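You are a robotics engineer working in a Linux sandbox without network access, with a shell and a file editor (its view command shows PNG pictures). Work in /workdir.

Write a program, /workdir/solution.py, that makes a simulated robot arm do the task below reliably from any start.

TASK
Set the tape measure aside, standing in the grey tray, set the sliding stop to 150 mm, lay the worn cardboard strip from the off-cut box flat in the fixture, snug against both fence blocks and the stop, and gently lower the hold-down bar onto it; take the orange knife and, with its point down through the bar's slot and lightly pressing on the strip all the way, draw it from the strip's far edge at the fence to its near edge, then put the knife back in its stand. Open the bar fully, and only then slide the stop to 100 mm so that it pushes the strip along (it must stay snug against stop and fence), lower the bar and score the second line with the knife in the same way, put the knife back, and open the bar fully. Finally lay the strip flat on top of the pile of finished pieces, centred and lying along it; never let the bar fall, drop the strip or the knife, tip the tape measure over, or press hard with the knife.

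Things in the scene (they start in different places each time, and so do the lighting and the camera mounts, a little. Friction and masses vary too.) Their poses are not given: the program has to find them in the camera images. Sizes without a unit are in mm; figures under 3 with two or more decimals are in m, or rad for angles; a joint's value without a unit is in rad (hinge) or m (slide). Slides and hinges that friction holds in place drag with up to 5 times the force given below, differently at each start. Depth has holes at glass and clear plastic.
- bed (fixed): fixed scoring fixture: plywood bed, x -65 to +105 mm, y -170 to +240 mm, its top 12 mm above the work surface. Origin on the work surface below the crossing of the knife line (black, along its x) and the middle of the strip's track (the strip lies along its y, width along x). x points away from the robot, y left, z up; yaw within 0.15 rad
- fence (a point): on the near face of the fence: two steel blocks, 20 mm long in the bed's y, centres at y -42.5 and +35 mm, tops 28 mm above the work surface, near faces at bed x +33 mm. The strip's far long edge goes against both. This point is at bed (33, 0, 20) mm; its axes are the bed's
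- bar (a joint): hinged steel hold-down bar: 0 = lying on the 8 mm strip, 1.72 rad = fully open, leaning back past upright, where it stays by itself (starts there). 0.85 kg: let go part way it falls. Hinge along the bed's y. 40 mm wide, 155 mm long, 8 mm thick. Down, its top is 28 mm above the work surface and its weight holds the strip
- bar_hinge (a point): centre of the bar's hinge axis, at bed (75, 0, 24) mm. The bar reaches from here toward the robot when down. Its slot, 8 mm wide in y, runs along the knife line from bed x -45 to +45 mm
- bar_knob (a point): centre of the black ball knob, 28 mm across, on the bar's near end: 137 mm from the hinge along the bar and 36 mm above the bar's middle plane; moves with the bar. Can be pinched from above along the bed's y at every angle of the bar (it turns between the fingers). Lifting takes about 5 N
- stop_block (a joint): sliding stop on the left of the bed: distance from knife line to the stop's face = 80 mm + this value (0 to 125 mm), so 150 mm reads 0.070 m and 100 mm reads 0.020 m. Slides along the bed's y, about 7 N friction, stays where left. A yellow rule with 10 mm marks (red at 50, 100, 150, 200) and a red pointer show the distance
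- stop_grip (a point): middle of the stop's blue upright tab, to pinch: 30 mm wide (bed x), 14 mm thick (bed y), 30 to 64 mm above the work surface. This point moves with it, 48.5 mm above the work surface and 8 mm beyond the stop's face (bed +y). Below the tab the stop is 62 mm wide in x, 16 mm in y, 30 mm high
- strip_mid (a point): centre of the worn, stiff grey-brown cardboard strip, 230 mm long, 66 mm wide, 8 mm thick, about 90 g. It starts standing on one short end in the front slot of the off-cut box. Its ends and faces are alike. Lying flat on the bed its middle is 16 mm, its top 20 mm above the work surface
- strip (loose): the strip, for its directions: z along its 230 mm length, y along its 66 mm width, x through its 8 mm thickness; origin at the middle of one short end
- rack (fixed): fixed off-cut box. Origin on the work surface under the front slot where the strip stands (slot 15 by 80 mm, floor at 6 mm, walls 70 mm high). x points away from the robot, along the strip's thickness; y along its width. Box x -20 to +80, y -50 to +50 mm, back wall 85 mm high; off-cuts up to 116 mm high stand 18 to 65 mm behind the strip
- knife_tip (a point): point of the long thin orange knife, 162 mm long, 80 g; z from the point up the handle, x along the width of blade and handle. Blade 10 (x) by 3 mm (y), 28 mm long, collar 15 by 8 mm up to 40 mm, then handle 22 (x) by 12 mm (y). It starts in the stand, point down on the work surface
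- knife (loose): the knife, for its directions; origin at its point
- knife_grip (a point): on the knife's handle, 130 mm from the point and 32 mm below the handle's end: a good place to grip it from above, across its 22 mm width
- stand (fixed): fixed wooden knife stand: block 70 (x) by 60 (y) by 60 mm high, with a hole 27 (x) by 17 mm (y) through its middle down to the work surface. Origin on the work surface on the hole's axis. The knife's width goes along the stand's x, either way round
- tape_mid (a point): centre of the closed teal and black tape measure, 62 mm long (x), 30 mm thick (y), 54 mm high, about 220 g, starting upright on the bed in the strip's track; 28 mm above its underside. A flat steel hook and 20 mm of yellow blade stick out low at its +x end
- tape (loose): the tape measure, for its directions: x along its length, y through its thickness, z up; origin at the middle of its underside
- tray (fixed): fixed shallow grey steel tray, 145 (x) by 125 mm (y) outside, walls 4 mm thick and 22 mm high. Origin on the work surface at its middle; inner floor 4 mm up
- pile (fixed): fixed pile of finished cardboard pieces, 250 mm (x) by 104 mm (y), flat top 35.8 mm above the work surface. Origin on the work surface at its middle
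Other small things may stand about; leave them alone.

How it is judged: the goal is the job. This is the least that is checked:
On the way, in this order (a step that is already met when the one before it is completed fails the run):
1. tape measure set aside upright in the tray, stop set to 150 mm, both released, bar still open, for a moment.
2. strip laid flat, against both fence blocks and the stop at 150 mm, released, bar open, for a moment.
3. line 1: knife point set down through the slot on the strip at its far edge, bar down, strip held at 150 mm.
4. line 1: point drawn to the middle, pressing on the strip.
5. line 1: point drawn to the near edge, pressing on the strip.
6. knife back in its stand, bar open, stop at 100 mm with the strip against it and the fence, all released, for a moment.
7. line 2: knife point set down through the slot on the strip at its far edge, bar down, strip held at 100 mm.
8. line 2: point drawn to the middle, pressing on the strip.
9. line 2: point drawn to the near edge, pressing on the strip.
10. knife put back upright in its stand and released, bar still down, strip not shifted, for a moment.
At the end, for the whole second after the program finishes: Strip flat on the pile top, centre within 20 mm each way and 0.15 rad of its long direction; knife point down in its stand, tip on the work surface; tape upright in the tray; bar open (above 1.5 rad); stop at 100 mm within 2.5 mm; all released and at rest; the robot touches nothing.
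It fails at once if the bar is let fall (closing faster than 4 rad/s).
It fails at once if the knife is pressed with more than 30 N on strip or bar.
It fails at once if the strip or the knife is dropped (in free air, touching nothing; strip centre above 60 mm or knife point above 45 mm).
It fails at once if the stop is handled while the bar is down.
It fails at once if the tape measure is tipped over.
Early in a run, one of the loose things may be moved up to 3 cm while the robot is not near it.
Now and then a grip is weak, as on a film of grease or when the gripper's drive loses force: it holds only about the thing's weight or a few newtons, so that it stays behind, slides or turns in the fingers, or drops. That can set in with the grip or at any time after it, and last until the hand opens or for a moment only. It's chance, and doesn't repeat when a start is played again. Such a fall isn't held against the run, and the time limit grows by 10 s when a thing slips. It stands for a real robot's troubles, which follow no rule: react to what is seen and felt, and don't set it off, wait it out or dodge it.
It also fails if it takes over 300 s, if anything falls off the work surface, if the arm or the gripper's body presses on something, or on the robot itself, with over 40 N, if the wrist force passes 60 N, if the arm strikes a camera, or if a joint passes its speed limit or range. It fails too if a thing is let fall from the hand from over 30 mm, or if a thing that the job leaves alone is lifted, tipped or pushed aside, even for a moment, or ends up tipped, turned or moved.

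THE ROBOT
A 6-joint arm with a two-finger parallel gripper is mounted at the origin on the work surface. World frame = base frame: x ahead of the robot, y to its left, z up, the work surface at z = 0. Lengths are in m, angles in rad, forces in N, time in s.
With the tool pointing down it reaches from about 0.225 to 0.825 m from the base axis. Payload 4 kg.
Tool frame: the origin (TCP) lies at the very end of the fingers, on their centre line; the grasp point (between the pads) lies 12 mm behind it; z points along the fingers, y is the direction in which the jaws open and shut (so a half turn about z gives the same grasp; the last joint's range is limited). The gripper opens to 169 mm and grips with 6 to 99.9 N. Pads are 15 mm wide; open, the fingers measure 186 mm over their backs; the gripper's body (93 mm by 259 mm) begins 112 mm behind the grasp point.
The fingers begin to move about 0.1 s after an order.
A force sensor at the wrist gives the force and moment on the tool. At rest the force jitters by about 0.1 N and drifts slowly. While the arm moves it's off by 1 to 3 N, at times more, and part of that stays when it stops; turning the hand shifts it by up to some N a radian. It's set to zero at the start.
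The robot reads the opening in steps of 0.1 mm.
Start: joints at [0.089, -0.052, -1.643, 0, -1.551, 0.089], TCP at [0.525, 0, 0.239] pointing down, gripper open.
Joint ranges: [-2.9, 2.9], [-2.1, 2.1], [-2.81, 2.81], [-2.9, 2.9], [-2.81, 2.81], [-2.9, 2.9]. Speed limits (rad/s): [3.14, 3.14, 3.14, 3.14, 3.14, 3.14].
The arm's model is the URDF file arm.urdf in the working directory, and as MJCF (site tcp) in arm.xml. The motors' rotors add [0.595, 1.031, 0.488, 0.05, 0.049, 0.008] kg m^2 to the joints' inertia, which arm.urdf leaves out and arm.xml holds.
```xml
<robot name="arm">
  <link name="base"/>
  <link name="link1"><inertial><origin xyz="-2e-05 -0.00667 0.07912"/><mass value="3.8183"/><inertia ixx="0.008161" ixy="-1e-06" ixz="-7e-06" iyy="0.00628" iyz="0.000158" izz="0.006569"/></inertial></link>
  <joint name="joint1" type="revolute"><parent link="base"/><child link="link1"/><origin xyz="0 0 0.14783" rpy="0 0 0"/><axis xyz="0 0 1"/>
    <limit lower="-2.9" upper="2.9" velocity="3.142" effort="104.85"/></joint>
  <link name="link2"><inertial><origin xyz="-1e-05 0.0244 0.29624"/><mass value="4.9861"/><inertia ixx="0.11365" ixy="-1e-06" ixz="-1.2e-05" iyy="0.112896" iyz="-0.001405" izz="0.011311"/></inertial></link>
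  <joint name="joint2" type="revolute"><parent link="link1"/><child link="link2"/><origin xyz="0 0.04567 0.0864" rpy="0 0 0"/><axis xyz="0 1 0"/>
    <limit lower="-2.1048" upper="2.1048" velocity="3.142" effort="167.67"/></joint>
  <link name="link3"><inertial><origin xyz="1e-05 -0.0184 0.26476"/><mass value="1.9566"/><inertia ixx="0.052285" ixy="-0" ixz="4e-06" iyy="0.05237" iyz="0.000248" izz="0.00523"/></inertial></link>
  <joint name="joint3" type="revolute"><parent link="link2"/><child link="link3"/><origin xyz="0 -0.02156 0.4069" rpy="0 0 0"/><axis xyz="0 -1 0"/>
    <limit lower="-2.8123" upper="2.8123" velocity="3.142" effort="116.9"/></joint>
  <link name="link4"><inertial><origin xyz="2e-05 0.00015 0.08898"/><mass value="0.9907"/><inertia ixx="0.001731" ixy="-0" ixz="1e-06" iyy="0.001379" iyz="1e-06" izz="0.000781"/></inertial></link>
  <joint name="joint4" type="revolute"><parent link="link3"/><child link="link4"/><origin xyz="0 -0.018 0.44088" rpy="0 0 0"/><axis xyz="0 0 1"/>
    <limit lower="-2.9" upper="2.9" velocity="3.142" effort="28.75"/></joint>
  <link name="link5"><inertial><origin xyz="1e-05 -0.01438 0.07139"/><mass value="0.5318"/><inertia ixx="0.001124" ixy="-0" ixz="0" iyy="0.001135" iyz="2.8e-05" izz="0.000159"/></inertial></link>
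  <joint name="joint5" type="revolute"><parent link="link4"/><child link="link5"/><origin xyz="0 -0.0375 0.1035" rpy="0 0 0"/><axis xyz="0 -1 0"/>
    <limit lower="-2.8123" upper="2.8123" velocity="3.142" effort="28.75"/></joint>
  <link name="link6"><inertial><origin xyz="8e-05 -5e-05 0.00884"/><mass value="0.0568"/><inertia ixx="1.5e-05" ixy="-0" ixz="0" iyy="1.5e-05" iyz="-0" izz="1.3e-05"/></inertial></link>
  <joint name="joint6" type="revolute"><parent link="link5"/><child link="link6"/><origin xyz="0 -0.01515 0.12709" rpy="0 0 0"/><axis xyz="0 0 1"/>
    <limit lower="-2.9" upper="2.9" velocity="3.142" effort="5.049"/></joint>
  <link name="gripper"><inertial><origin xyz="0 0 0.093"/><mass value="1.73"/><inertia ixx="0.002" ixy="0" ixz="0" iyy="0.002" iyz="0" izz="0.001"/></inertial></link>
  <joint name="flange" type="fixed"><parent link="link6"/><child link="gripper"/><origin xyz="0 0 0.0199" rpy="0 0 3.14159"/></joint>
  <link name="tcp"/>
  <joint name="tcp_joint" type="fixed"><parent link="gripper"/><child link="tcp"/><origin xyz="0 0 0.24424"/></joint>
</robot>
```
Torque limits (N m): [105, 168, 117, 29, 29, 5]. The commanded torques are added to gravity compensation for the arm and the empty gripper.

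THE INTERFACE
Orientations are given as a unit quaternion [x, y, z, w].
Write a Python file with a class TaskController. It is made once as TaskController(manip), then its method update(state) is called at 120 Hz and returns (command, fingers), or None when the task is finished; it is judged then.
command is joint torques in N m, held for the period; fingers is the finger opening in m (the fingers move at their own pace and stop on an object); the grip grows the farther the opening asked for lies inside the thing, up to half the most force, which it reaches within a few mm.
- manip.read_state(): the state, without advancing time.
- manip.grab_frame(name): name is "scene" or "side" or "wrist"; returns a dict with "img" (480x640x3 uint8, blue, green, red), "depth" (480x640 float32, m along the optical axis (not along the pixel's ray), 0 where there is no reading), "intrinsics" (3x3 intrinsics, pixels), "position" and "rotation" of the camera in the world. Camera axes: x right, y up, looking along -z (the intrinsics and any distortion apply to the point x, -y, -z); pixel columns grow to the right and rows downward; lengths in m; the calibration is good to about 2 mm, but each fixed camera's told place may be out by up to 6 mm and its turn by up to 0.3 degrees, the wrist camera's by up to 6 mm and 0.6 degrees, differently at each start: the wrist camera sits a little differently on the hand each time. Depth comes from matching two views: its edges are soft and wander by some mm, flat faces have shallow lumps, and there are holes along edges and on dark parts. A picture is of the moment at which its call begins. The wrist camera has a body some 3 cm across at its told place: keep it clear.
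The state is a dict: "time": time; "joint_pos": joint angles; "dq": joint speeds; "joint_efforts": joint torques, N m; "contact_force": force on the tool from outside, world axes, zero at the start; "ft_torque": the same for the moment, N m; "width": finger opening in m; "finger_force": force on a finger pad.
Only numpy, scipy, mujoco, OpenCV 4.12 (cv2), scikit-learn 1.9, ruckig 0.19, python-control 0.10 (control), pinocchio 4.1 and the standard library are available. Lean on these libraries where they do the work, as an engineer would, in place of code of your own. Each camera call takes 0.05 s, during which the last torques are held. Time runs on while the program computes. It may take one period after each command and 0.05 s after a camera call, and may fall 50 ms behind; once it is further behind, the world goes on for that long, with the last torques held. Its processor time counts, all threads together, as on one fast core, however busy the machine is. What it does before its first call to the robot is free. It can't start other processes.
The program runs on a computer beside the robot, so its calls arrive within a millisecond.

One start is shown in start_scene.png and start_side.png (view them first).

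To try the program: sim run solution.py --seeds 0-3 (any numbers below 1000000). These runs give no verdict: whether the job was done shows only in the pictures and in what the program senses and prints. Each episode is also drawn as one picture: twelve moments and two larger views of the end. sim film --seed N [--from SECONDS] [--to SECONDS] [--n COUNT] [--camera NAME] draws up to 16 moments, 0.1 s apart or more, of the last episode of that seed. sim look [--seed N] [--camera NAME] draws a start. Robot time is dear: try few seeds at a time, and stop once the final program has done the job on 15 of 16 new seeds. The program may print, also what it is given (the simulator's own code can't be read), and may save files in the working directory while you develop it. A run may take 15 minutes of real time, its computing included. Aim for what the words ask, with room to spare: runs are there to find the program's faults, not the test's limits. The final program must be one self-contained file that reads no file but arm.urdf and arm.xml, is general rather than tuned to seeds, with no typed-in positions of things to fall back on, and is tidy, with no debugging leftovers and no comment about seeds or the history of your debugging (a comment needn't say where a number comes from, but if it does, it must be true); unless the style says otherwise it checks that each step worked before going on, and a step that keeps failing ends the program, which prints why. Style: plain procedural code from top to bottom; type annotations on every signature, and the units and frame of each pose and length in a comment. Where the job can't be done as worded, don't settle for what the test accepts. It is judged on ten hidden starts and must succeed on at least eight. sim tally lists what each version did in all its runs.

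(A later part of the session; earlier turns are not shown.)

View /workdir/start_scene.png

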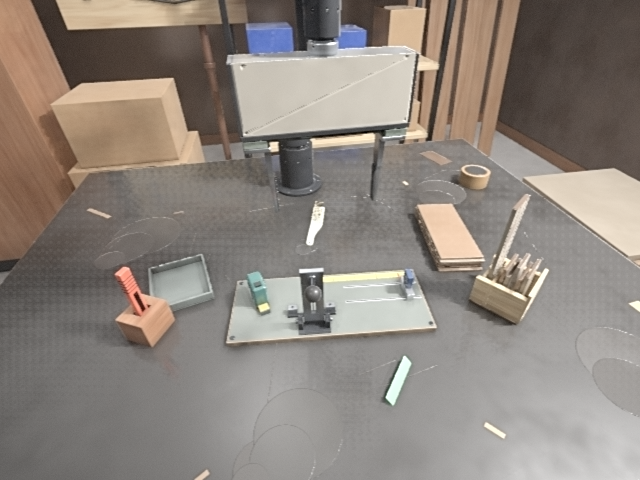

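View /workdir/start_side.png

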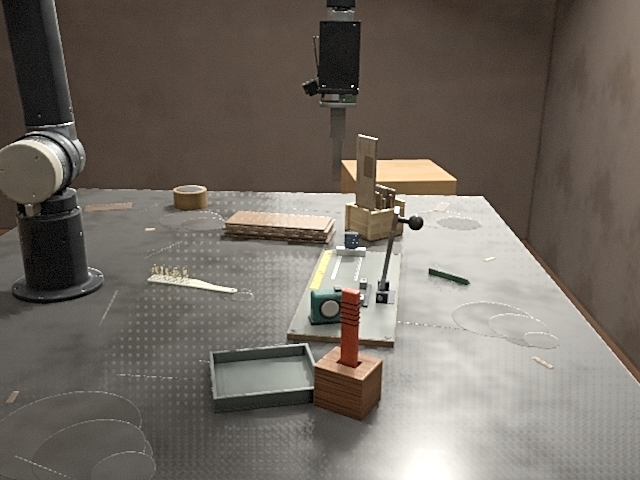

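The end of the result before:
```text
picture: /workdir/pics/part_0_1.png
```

```bash
cd /workdir; cat > dev/rep2.py <<'EOF'
import sys; sys.path.insert(0,'dev')
from replica import *
from multiprocessing import Pool
kp0=np.array([1200,2200,1300,190,190,30.]);kd=np.array([65,105,52,6.8,6.8,.7])
def mk2(kp1=1200,lam1=10,ki1=3,dead1=1e-4,kl=0.,kl5=0.,fc1=.8,kd1=65):
    kp=kp0.copy();kp[0]=kp1;lam=np.full(6,10.);lam[0]=lam1;ki=np.full(6,3.);ki[0]=ki1;dead=np.full(6,1e-4);dead[0]=dead1
    KL=np.array([kl,0,0,kl5,kl5,0]);fc=np.full(6,.8);fc[0]=fc1;KD=kd.copy();KD[0]=kd1
    def ctl(S,q,dq,qr,v,a):
        D.qpos[:]=qr;D.qvel[:]=v;D.qacc[:]=a;mujoco.mj_inverse(M,D)
        e=qr-q;I=S.setdefault('I',np.zeros(6));de=(e-S.get('e',e))*120;S['e']=e;S['de']=de=.5*de+.5*S.get('de',0)
        ed=e-np.clip(e,-dead,dead)
        I+=ki*kp*ed/120;I[:]=np.clip(I,-FC*.7,FC*.7)
        return D.qfrc_inverse+kp*e+KD*(v-dq)+KL*de+FV*v+fc*FC*np.clip((v+lam*ed)/.01,-1,1)+I
    return ctl
C=[dict(),dict(kl=30),dict(kl=60,kl5=3),dict(kl=100,kl5=3),dict(lam1=0,ki1=1.5,kp1=900),dict(lam1=0,ki1=1.5,kl=50,kl5=3),dict(lam1=3,ki1=2,kl=60,kl5=3,dead1=3e-4),dict(kl=60,kd1=40,kl5=3)]
P=[(1,.01),(1,.03),(1.25,.02),(.8,.02)]
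def job(a): return sim(mk2(**C[a[0]]),*P[a[1]])
if __name__=='__main__':
    A=[(i,j) for i in range(len(C)) for j in range(len(P))]
    R=Pool(4).map(job,A)
    fig,ax=plt.subplots(len(C),len(P),figsize=(20,16))
    for (i,j),(E,T) in zip(A,R):
        ax[i,j].plot(np.arange(len(E))/120,E);ax[i,j].set_ylim(-2,2);ax[i,j].grid();ax[i,j].set_title(f'{C[i]} {P[j]} {E[120:].std(0).round(2)} {np.diff(T[:,0]).std():.2f}',fontsize=8)
    plt.tight_layout();plt.savefig('pics/d.png')
EOF
python3 dev/rep2.py
```

View /workdir/pics/d.png

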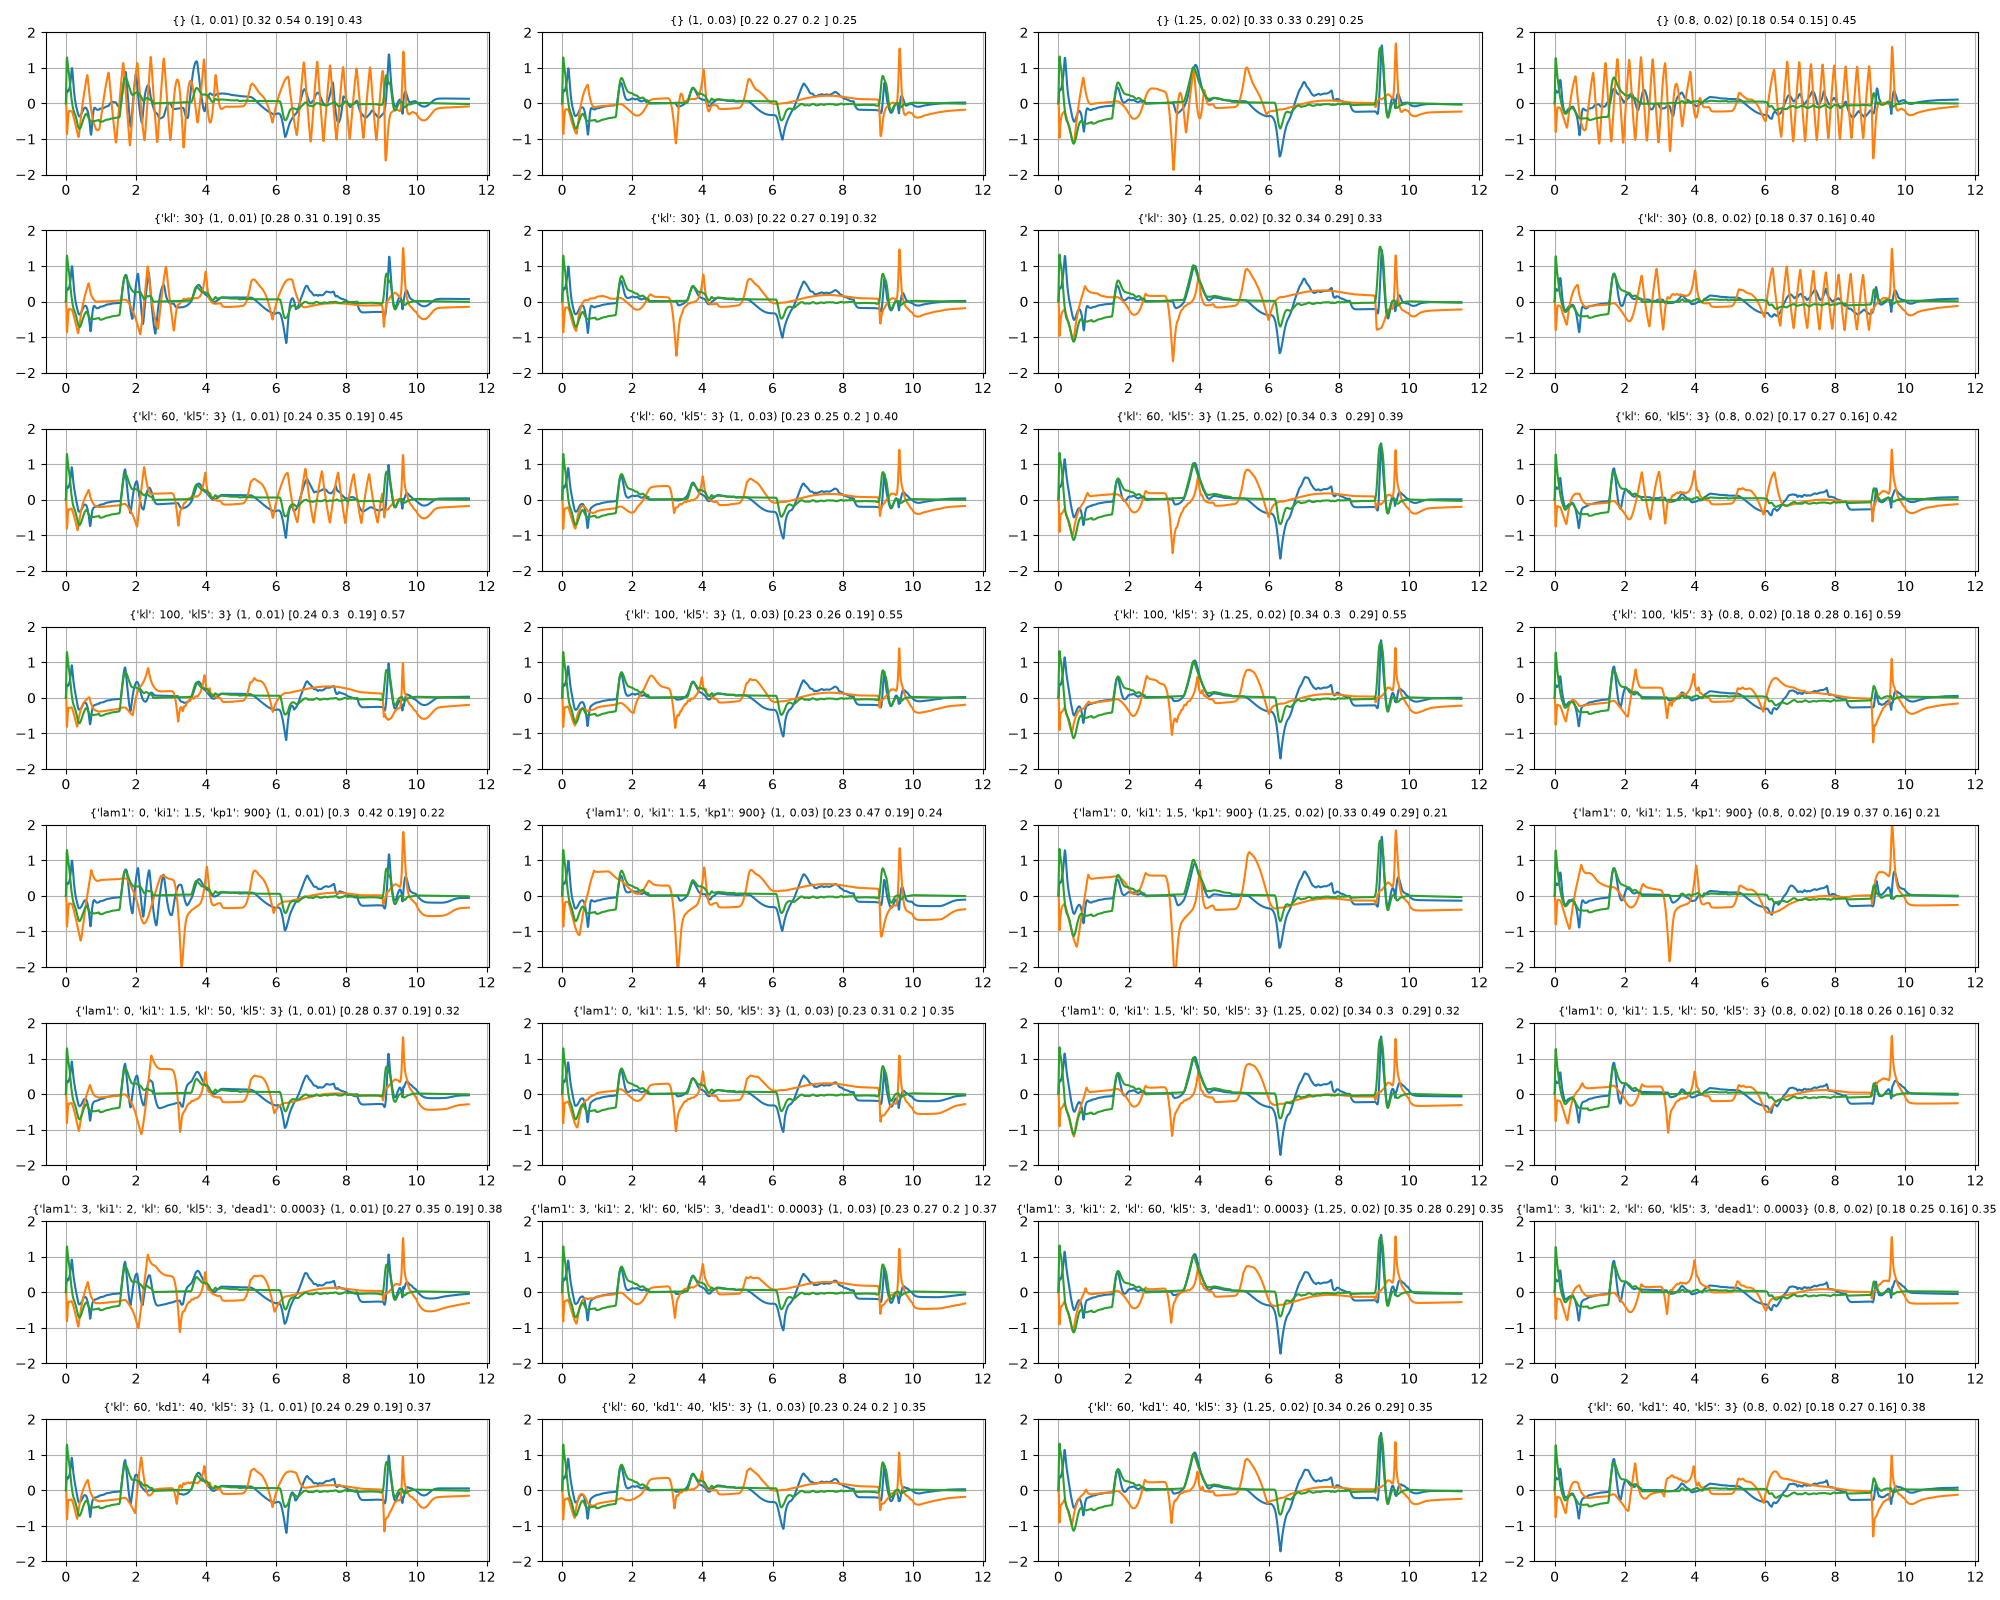

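```bash
cd /workdir; python3 - <<'EOF'
s=open('solution.py').read()
s=s.replace("DAMPING = np.array([65.0, 105.0, 52.0, 6.8, 6.8, 0.7])  # N m s/rad","""DAMPING = np.array([50.0, 105.0, 52.0, 6.8, 6.8, 0.7])  # N m s/rad, on the motor's speed
LINK_DAMPING = np.array([70.0, 0.0, 0.0, 2.5, 2.5, 0.0])  # N m s/rad, stops links coasting through backlash
CREEP_GAIN = np.array([4.0, 10.0, 10.0, 10.0, 10.0, 10.0])  # 1/s, how readily an error frees a stuck joint""")
s=s.replace("""    forces: deque =""","""    error: Array = field(default_factory=lambda: np.zeros(6))  # rad
    error_rate: Array = field(default_factory=lambda: np.zeros(6))  # rad/s, filtered
    forces: deque =""")
s=s.replace("""    notable = error -""","""    robot.error_rate = (robot.error_rate + (error - robot.error) / PERIOD) / 2
    robot.error = error
    notable = error -""")
s=s.replace("3.0 * STIFFNESS * notable","2.5 * STIFFNESS * notable").replace("(speed + 10 * notable)","(speed + CREEP_GAIN * notable)")
s=s.replace("""DAMPING * (speed - robot.state["dq"]) + robot.integral
    return DATA.qfrc_inverse + friction + feedback, robot.opening""","""DAMPING * (speed - robot.state["dq"]) + LINK_DAMPING * robot.error_rate
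    return DATA.qfrc_inverse + friction + feedback + robot.integral, robot.opening""")
s=s.replace("""    robot.integral = np.zeros(6)
    yield from wait""","""    robot.integral, robot.error = np.zeros(6), np.zeros(6)
    yield from wait""")
s=s.replace("{np.round(grasp @ held, 4)}","{None if held is None else brief(grasp @ held)}").replace("{np.round(inverse(scene.stand) @ knife, 4)}","{brief(inverse(scene.stand) @ knife)}").replace("{np.round(strip, 4)}","{brief(strip)}").replace("{np.round(inverse(pile) @ strip, 4)}","{brief(inverse(pile) @ strip)}")
s=s.replace("def report(","def brief(p): return np.round(np.r_[p[:3,3],Rotation.from_matrix(p[:3,:3]).as_rotvec()]*1e3,1).tolist()\n\n\ndef report(")
s=s.replace(" bar {see_bar(view, scene.bed):.3f}","")
open('solution.py','w').write(s)
w=open('dev/wrap.py').read()
w=w.replace("        if out is None or s.n%30==0","""        if out is not None and out[1]<st['width']-0.004 and abs(st['width']-getattr(s,'w',0))<2e-4 and 0.3<st['finger_force']<35:
            s.k=getattr(s,'k',0)+1
            if s.k==4: print(f"   [weak at {st['time']:.2f} f={st['finger_force']:.1f} w={st['width']:.4f}]")
        elif st['finger_force']>40 or st['finger_force']==0:
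            if getattr(s,'k',0)>=4: print(f"   [weak ends {st['time']:.2f} f={st['finger_force']:.1f}]")
            s.k=0
        s.w=st['width']
        if out is None or s.n%30==0""")
open('dev/wrap.py','w').write(w)
EOF
time sim run dev/wrap.py --seeds 2-5
```

```text
seed 2: ran (127.06 s, 0.69 s of it while the program computed)
  peaks (forces smoothed over 0.04 s; joint_speed as a share of its limit): {'wrist_N': 13.4, 'joint_speed': 0.68}
  printed:
    /workdir/dev/data/r225644073
      6.5 s: [(array([ 0.5205, -0.0345]), -0.126), (array([ 0.4133, -0.3287]), 0.06), (array([ 0.5578, -0.3638]), -0.356), (array([0.38 , 0.336]), 0.105)][0.5901917  0.3513719  0.20904703]
      7.7 s: tape [ 0.5136 -0.0922  0.0123] -0.77
     15.8 s: tape [ 0.408  -0.3234  0.0043] -0.79
     17.4 s: stop 0.1907
     23.9 s: stop 0.1501
     25.4 s: strip [585.7, 357.4, 121.9, 454.8, -1524.4, 446.6]
     28.4 s: held [1.2, -0.0, -0.2, -2.9, 4.0, 0.0]
       [weak at 29.32 f=15.5 w=0.0652]
       [weak ends 29.83 f=49.9]
     32.3 s: held [1.2, 0.2, -3.1, 45.9, -70.5, 1.6]
     33.6 s: touched True 0.0161
     37.5 s: stop 0.1495
     37.5 s: gaps -0.0001 0.0004 lean 0.0030
     43.8 s: bar 0.000
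     45.8 s: knife [-0.0, 1.2, 0.0, 52.5, 2.7, 0.1]
       [weak at 48.35 f=12.0 w=0.0219]
       [weak ends 48.42 f=49.5]
     49.1 s: held [0.0, -0.9, -4.0, -10.6, -0.0, 0.0]
     50.7 s: held [0.0, -0.8, -3.9, -10.3, -0.0, 0.0]
     52.6 s: touched True [ 0.0307 -0.0004  0.0197]
     55.9 s: scored [2.0000e-04 1.1000e-03 5.5878e+00] [6.1200e-02 1.3000e-03 8.6204e+00]
     58.1 s: held [-0.0, 0.1, -0.0, 1.0, 0.0, 0.0]
     60.7 s: touched True [ 0.0001  0.     -0.0002]
     62.5 s: knife [0.0, 0.9, 0.0, 48.7, -0.8, -0.0]
     69.4 s: bar 1.720
     70.6 s: stop 0.1502
     77.4 s: stop 0.1001
     78.8 s: stop 0.0991
     78.8 s: gaps -0.0001 0.0002 lean 0.0009
     85.1 s: bar 0.000
     87.1 s: knife [-0.0, 0.7, 0.0, 45.0, 1.7, 0.0]
     90.4 s: held [0.0, -0.3, -0.6, -4.4, -0.0, 0.0]
     92.0 s: held [0.0, -0.4, -0.5, -6.3, -0.0, 0.0]
     93.9 s: touched True [ 0.0306 -0.0001  0.0197]
     97.2 s: scored [2.0000e-04 1.0000e-03 5.4497e+00] [6.1100e-02 1.2000e-03 7.8032e+00]
     99.4 s: held [-0.0, 0.2, -0.1, 1.8, 0.0, -0.0]
    102.0 s: touched True [ 0.0001 -0.     -0.0002]
    103.8 s: knife [0.0, -1.0, -0.1, -50.3, -1.2, 0.0]
    110.7 s: bar 1.725
    112.2 s: stop 0.0992
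    116.7 s: held [-24.7, 0.0, -0.6, 1.2, -4.6, 0.0]
    120.9 s: held [-0.3, 0.0, -0.4, 1.0, -2.9, 0.0]
    122.1 s: touched True 0.0401
    125.7 s: on pile [1.4, 1.1, 39.8, 0.0, 0.0, 38.9]
seed 3: ran (126.06 s, 0.7 s of it while the program computed)
  peaks (forces smoothed over 0.04 s; joint_speed as a share of its limit): {'wrist_N': 15.41, 'joint_speed': 0.69}
  printed:
    /workdir/dev/data/r225644069
      6.5 s: [(array([ 0.5137, -0.0367]), 0.027), (array([ 0.4274, -0.3426]), 0.231), (array([ 0.558 , -0.3656]), 0.019), (array([0.392, 0.336]), 0.105)][0.60527253 0.33673006 0.2104958 ]
      7.9 s: tape [ 0.5059 -0.1231  0.0123] -0.44
     15.6 s: tape [ 0.4211 -0.3395  0.0043] -0.42
     17.2 s: stop 0.1802
     23.3 s: stop 0.1508
     24.9 s: strip [599.2, 342.5, 122.2, 619.9, -1476.8, 625.1]
     28.2 s: held [0.8, 0.0, -0.4, 5.0, -3.2, 0.0]
     31.6 s: held [1.4, 0.1, 1.1, 19.9, 5.6, -0.1]
     32.9 s: touched True 0.0164
     36.8 s: stop 0.1493
     36.8 s: gaps 0.0001 0.0004 lean 0.0004
     43.1 s: bar 0.000
     45.1 s: knife [0.1, -0.7, 0.2, -41.6, -5.0, 0.1]
     48.3 s: held [-0.0, 0.2, -0.3, -6.1, -0.0, 0.0]
     49.9 s: held [-0.0, 0.2, -0.3, -5.8, -0.0, 0.0]
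     51.8 s: touched True [0.0307 0.0002 0.02  ]
     55.1 s: scored [2.0000e-04 1.0000e-03 5.5263e+00] [6.1200e-02 1.2000e-03 8.0322e+00]
     57.3 s: held [-0.0, 0.1, 0.0, -0.1, -0.0, -0.0]
     59.8 s: touched True [ 0.     -0.0002  0.0001]
     61.7 s: knife [0.1, 1.1, 0.3, 51.8, -4.2, -0.1]
     68.5 s: bar 1.715
     69.8 s: stop 0.1512
     76.6 s: stop 0.1005
     78.0 s: stop 0.0996
     78.0 s: gaps -0.0001 0.0001 lean 0.0002
     84.3 s: bar 0.000
     86.3 s: knife [0.1, 1.4, 0.2, 56.8, -4.3, -0.1]
     89.5 s: held [0.0, -0.8, -0.5, -8.1, -0.0, 0.0]
     91.2 s: held [0.0, -0.9, -0.3, -9.9, -0.0, 0.0]
     93.0 s: touched True [ 0.0306 -0.0003  0.02  ]
     96.3 s: scored [2.00e-04 9.00e-04 5.54e+00] [6.1100e-02 1.2000e-03 7.8913e+00]
     98.5 s: held [-0.0, 0.4, -0.1, 3.0, 0.0, -0.0]
    101.1 s: touched True [ 0.     -0.0003  0.0002]
    102.9 s: knife [-0.0, 1.0, 0.2, 49.5, 0.7, 0.0]
    109.8 s: bar 1.715
    111.2 s: stop 0.0994
    115.7 s: held [-2.3, -0.0, -0.4, -1.8, -2.6, -0.0]
    120.0 s: held [-0.7, -0.0, -0.3, -2.9, -2.0, -0.0]
    121.1 s: touched True 0.0401
    124.7 s: on pile [-1.3, -2.3, 39.8, 0.0, 0.0, 37.7]
seed 4: ran (92.66 s, 0.64 s of it while the program computed)
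  peaks (forces smoothed over 0.04 s; joint_speed as a share of its limit): {'wrist_N': 14.07, 'joint_speed': 0.68}
  printed:
    Traceback (most recent call last):
      File "/workdir/dev/wrap.py", line 19, in update
        try: out=s.c.update(st)
                 ~~~~~~~~~~^^^^
      File "/workdir/solution.py", line 1005, in update
        return next(self.job, None)
      File "/workdir/solution.py", line 990, in do_job
        yield from score_line(robot, scene)
      File "/workdir/solution.py", line 928, in score_line
        grasp = inverse(held)
      File "/workdir/solution.py", line 143, in inverse
        return rigid(pose[:3, :3].T, -pose[:3, :3].T @ pose[:3, 3])
                     ~~~~^^^^^^^^
    TypeError: 'NoneType' object is not subscriptable
    /workdir/dev/data/r225644035
      6.4 s: [(array([ 0.5479, -0.0272]), -0.121), (array([ 0.5583, -0.3601]), -0.059), (array([ 0.4312, -0.3318]), -0.029), (array([0.376, 0.336]), 0.209)][0.60348713 0.33612603 0.2093121 ]
      7.7 s: tape [ 0.5365 -0.1188  0.0123] -0.57
       [weak at 13.15 f=22.2 w=0.0299]
       [weak ends 13.44 f=0.0]
     16.2 s: tape [ 0.5635 -0.3525  0.0043] 0.96
     17.9 s: stop 0.1817
     24.1 s: stop 0.1504
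     25.6 s: strip [598.1, 351.4, 121.9, 507.8, -1510.1, 512.7]
     28.6 s: held [1.3, -0.0, -0.4, -0.6, 0.4, 0.0]
     32.2 s: held [1.4, 0.1, -1.3, 15.4, -23.4, 0.2]
     33.5 s: touched True 0.0169
     37.4 s: stop 0.1494
     37.4 s: gaps 0.0001 0.0002 lean -0.0011
     43.7 s: bar 0.000
     45.6 s: knife [0.0, -0.9, 0.4, -47.9, -1.7, 0.0]
     48.8 s: held [-0.0, 1.0, 0.1, 1.8, 0.0, 0.0]
     50.4 s: held [0.0, -1.1, 0.8, -12.7, -0.0, 0.0]
     52.2 s: touched True [0.0306 0.     0.0213]
     55.5 s: scored [2.0000e-04 9.0000e-04 5.0335e+00] [6.1100e-02 1.1000e-03 7.7269e+00]
     57.7 s: held [-0.0, 2.3, -0.7, 15.6, 0.0, 0.0]
     60.2 s: touched True [-0.0002 -0.0003  0.0006]
     62.1 s: knife [-0.0, 0.6, 0.5, 37.9, 0.8, 0.0]
     68.8 s: bar 1.720
     70.0 s: stop 0.1506
     76.8 s: stop 0.1004
     78.2 s: stop 0.0998
     78.2 s: gaps 0.0003 0.0001 lean -0.0023
     84.5 s: bar 0.000
     86.4 s: knife [0.0, 0.6, 0.5, 40.6, -1.5, -0.0]
       [weak at 88.90 f=12.0 w=0.0219]
     89.7 s: held [0.0, -2.9, -69.4, -13.5, -0.0, 0.0]
       [weak ends 89.90 f=0.0]
     91.3 s: held None
seed 5: stopped at 0.00 s: the program stopped with an error, or used up its computing time (0.0 s)
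  peaks (forces smoothed over 0.04 s; joint_speed as a share of its limit): {'wrist_N': 0.0, 'joint_speed': 0.0}
  printed:
    Traceback (most recent call last):
      File "/workdir/dev/wrap.py", line 15, in __init__
        s.dir=f'/workdir/dev/data/r{int(time.time()*1000)%10**9}'; os.makedirs(s.dir); print(s.dir)
                                                                   ~~~~~~~~~~~^^^^^^^
    FileExistsError: [Errno 17] File exists: '/workdir/dev/data/r225644073'
seed 2 drawn, picture: /workdir/pics/film_7_2.png
seed 3 drawn, picture: /workdir/pics/film_7_3.png
seed 4 drawn, picture: /workdir/pics/film_7_4.png
4 run

real	1m52.691s
user	0m0.016s
sys	0m0.008s
```

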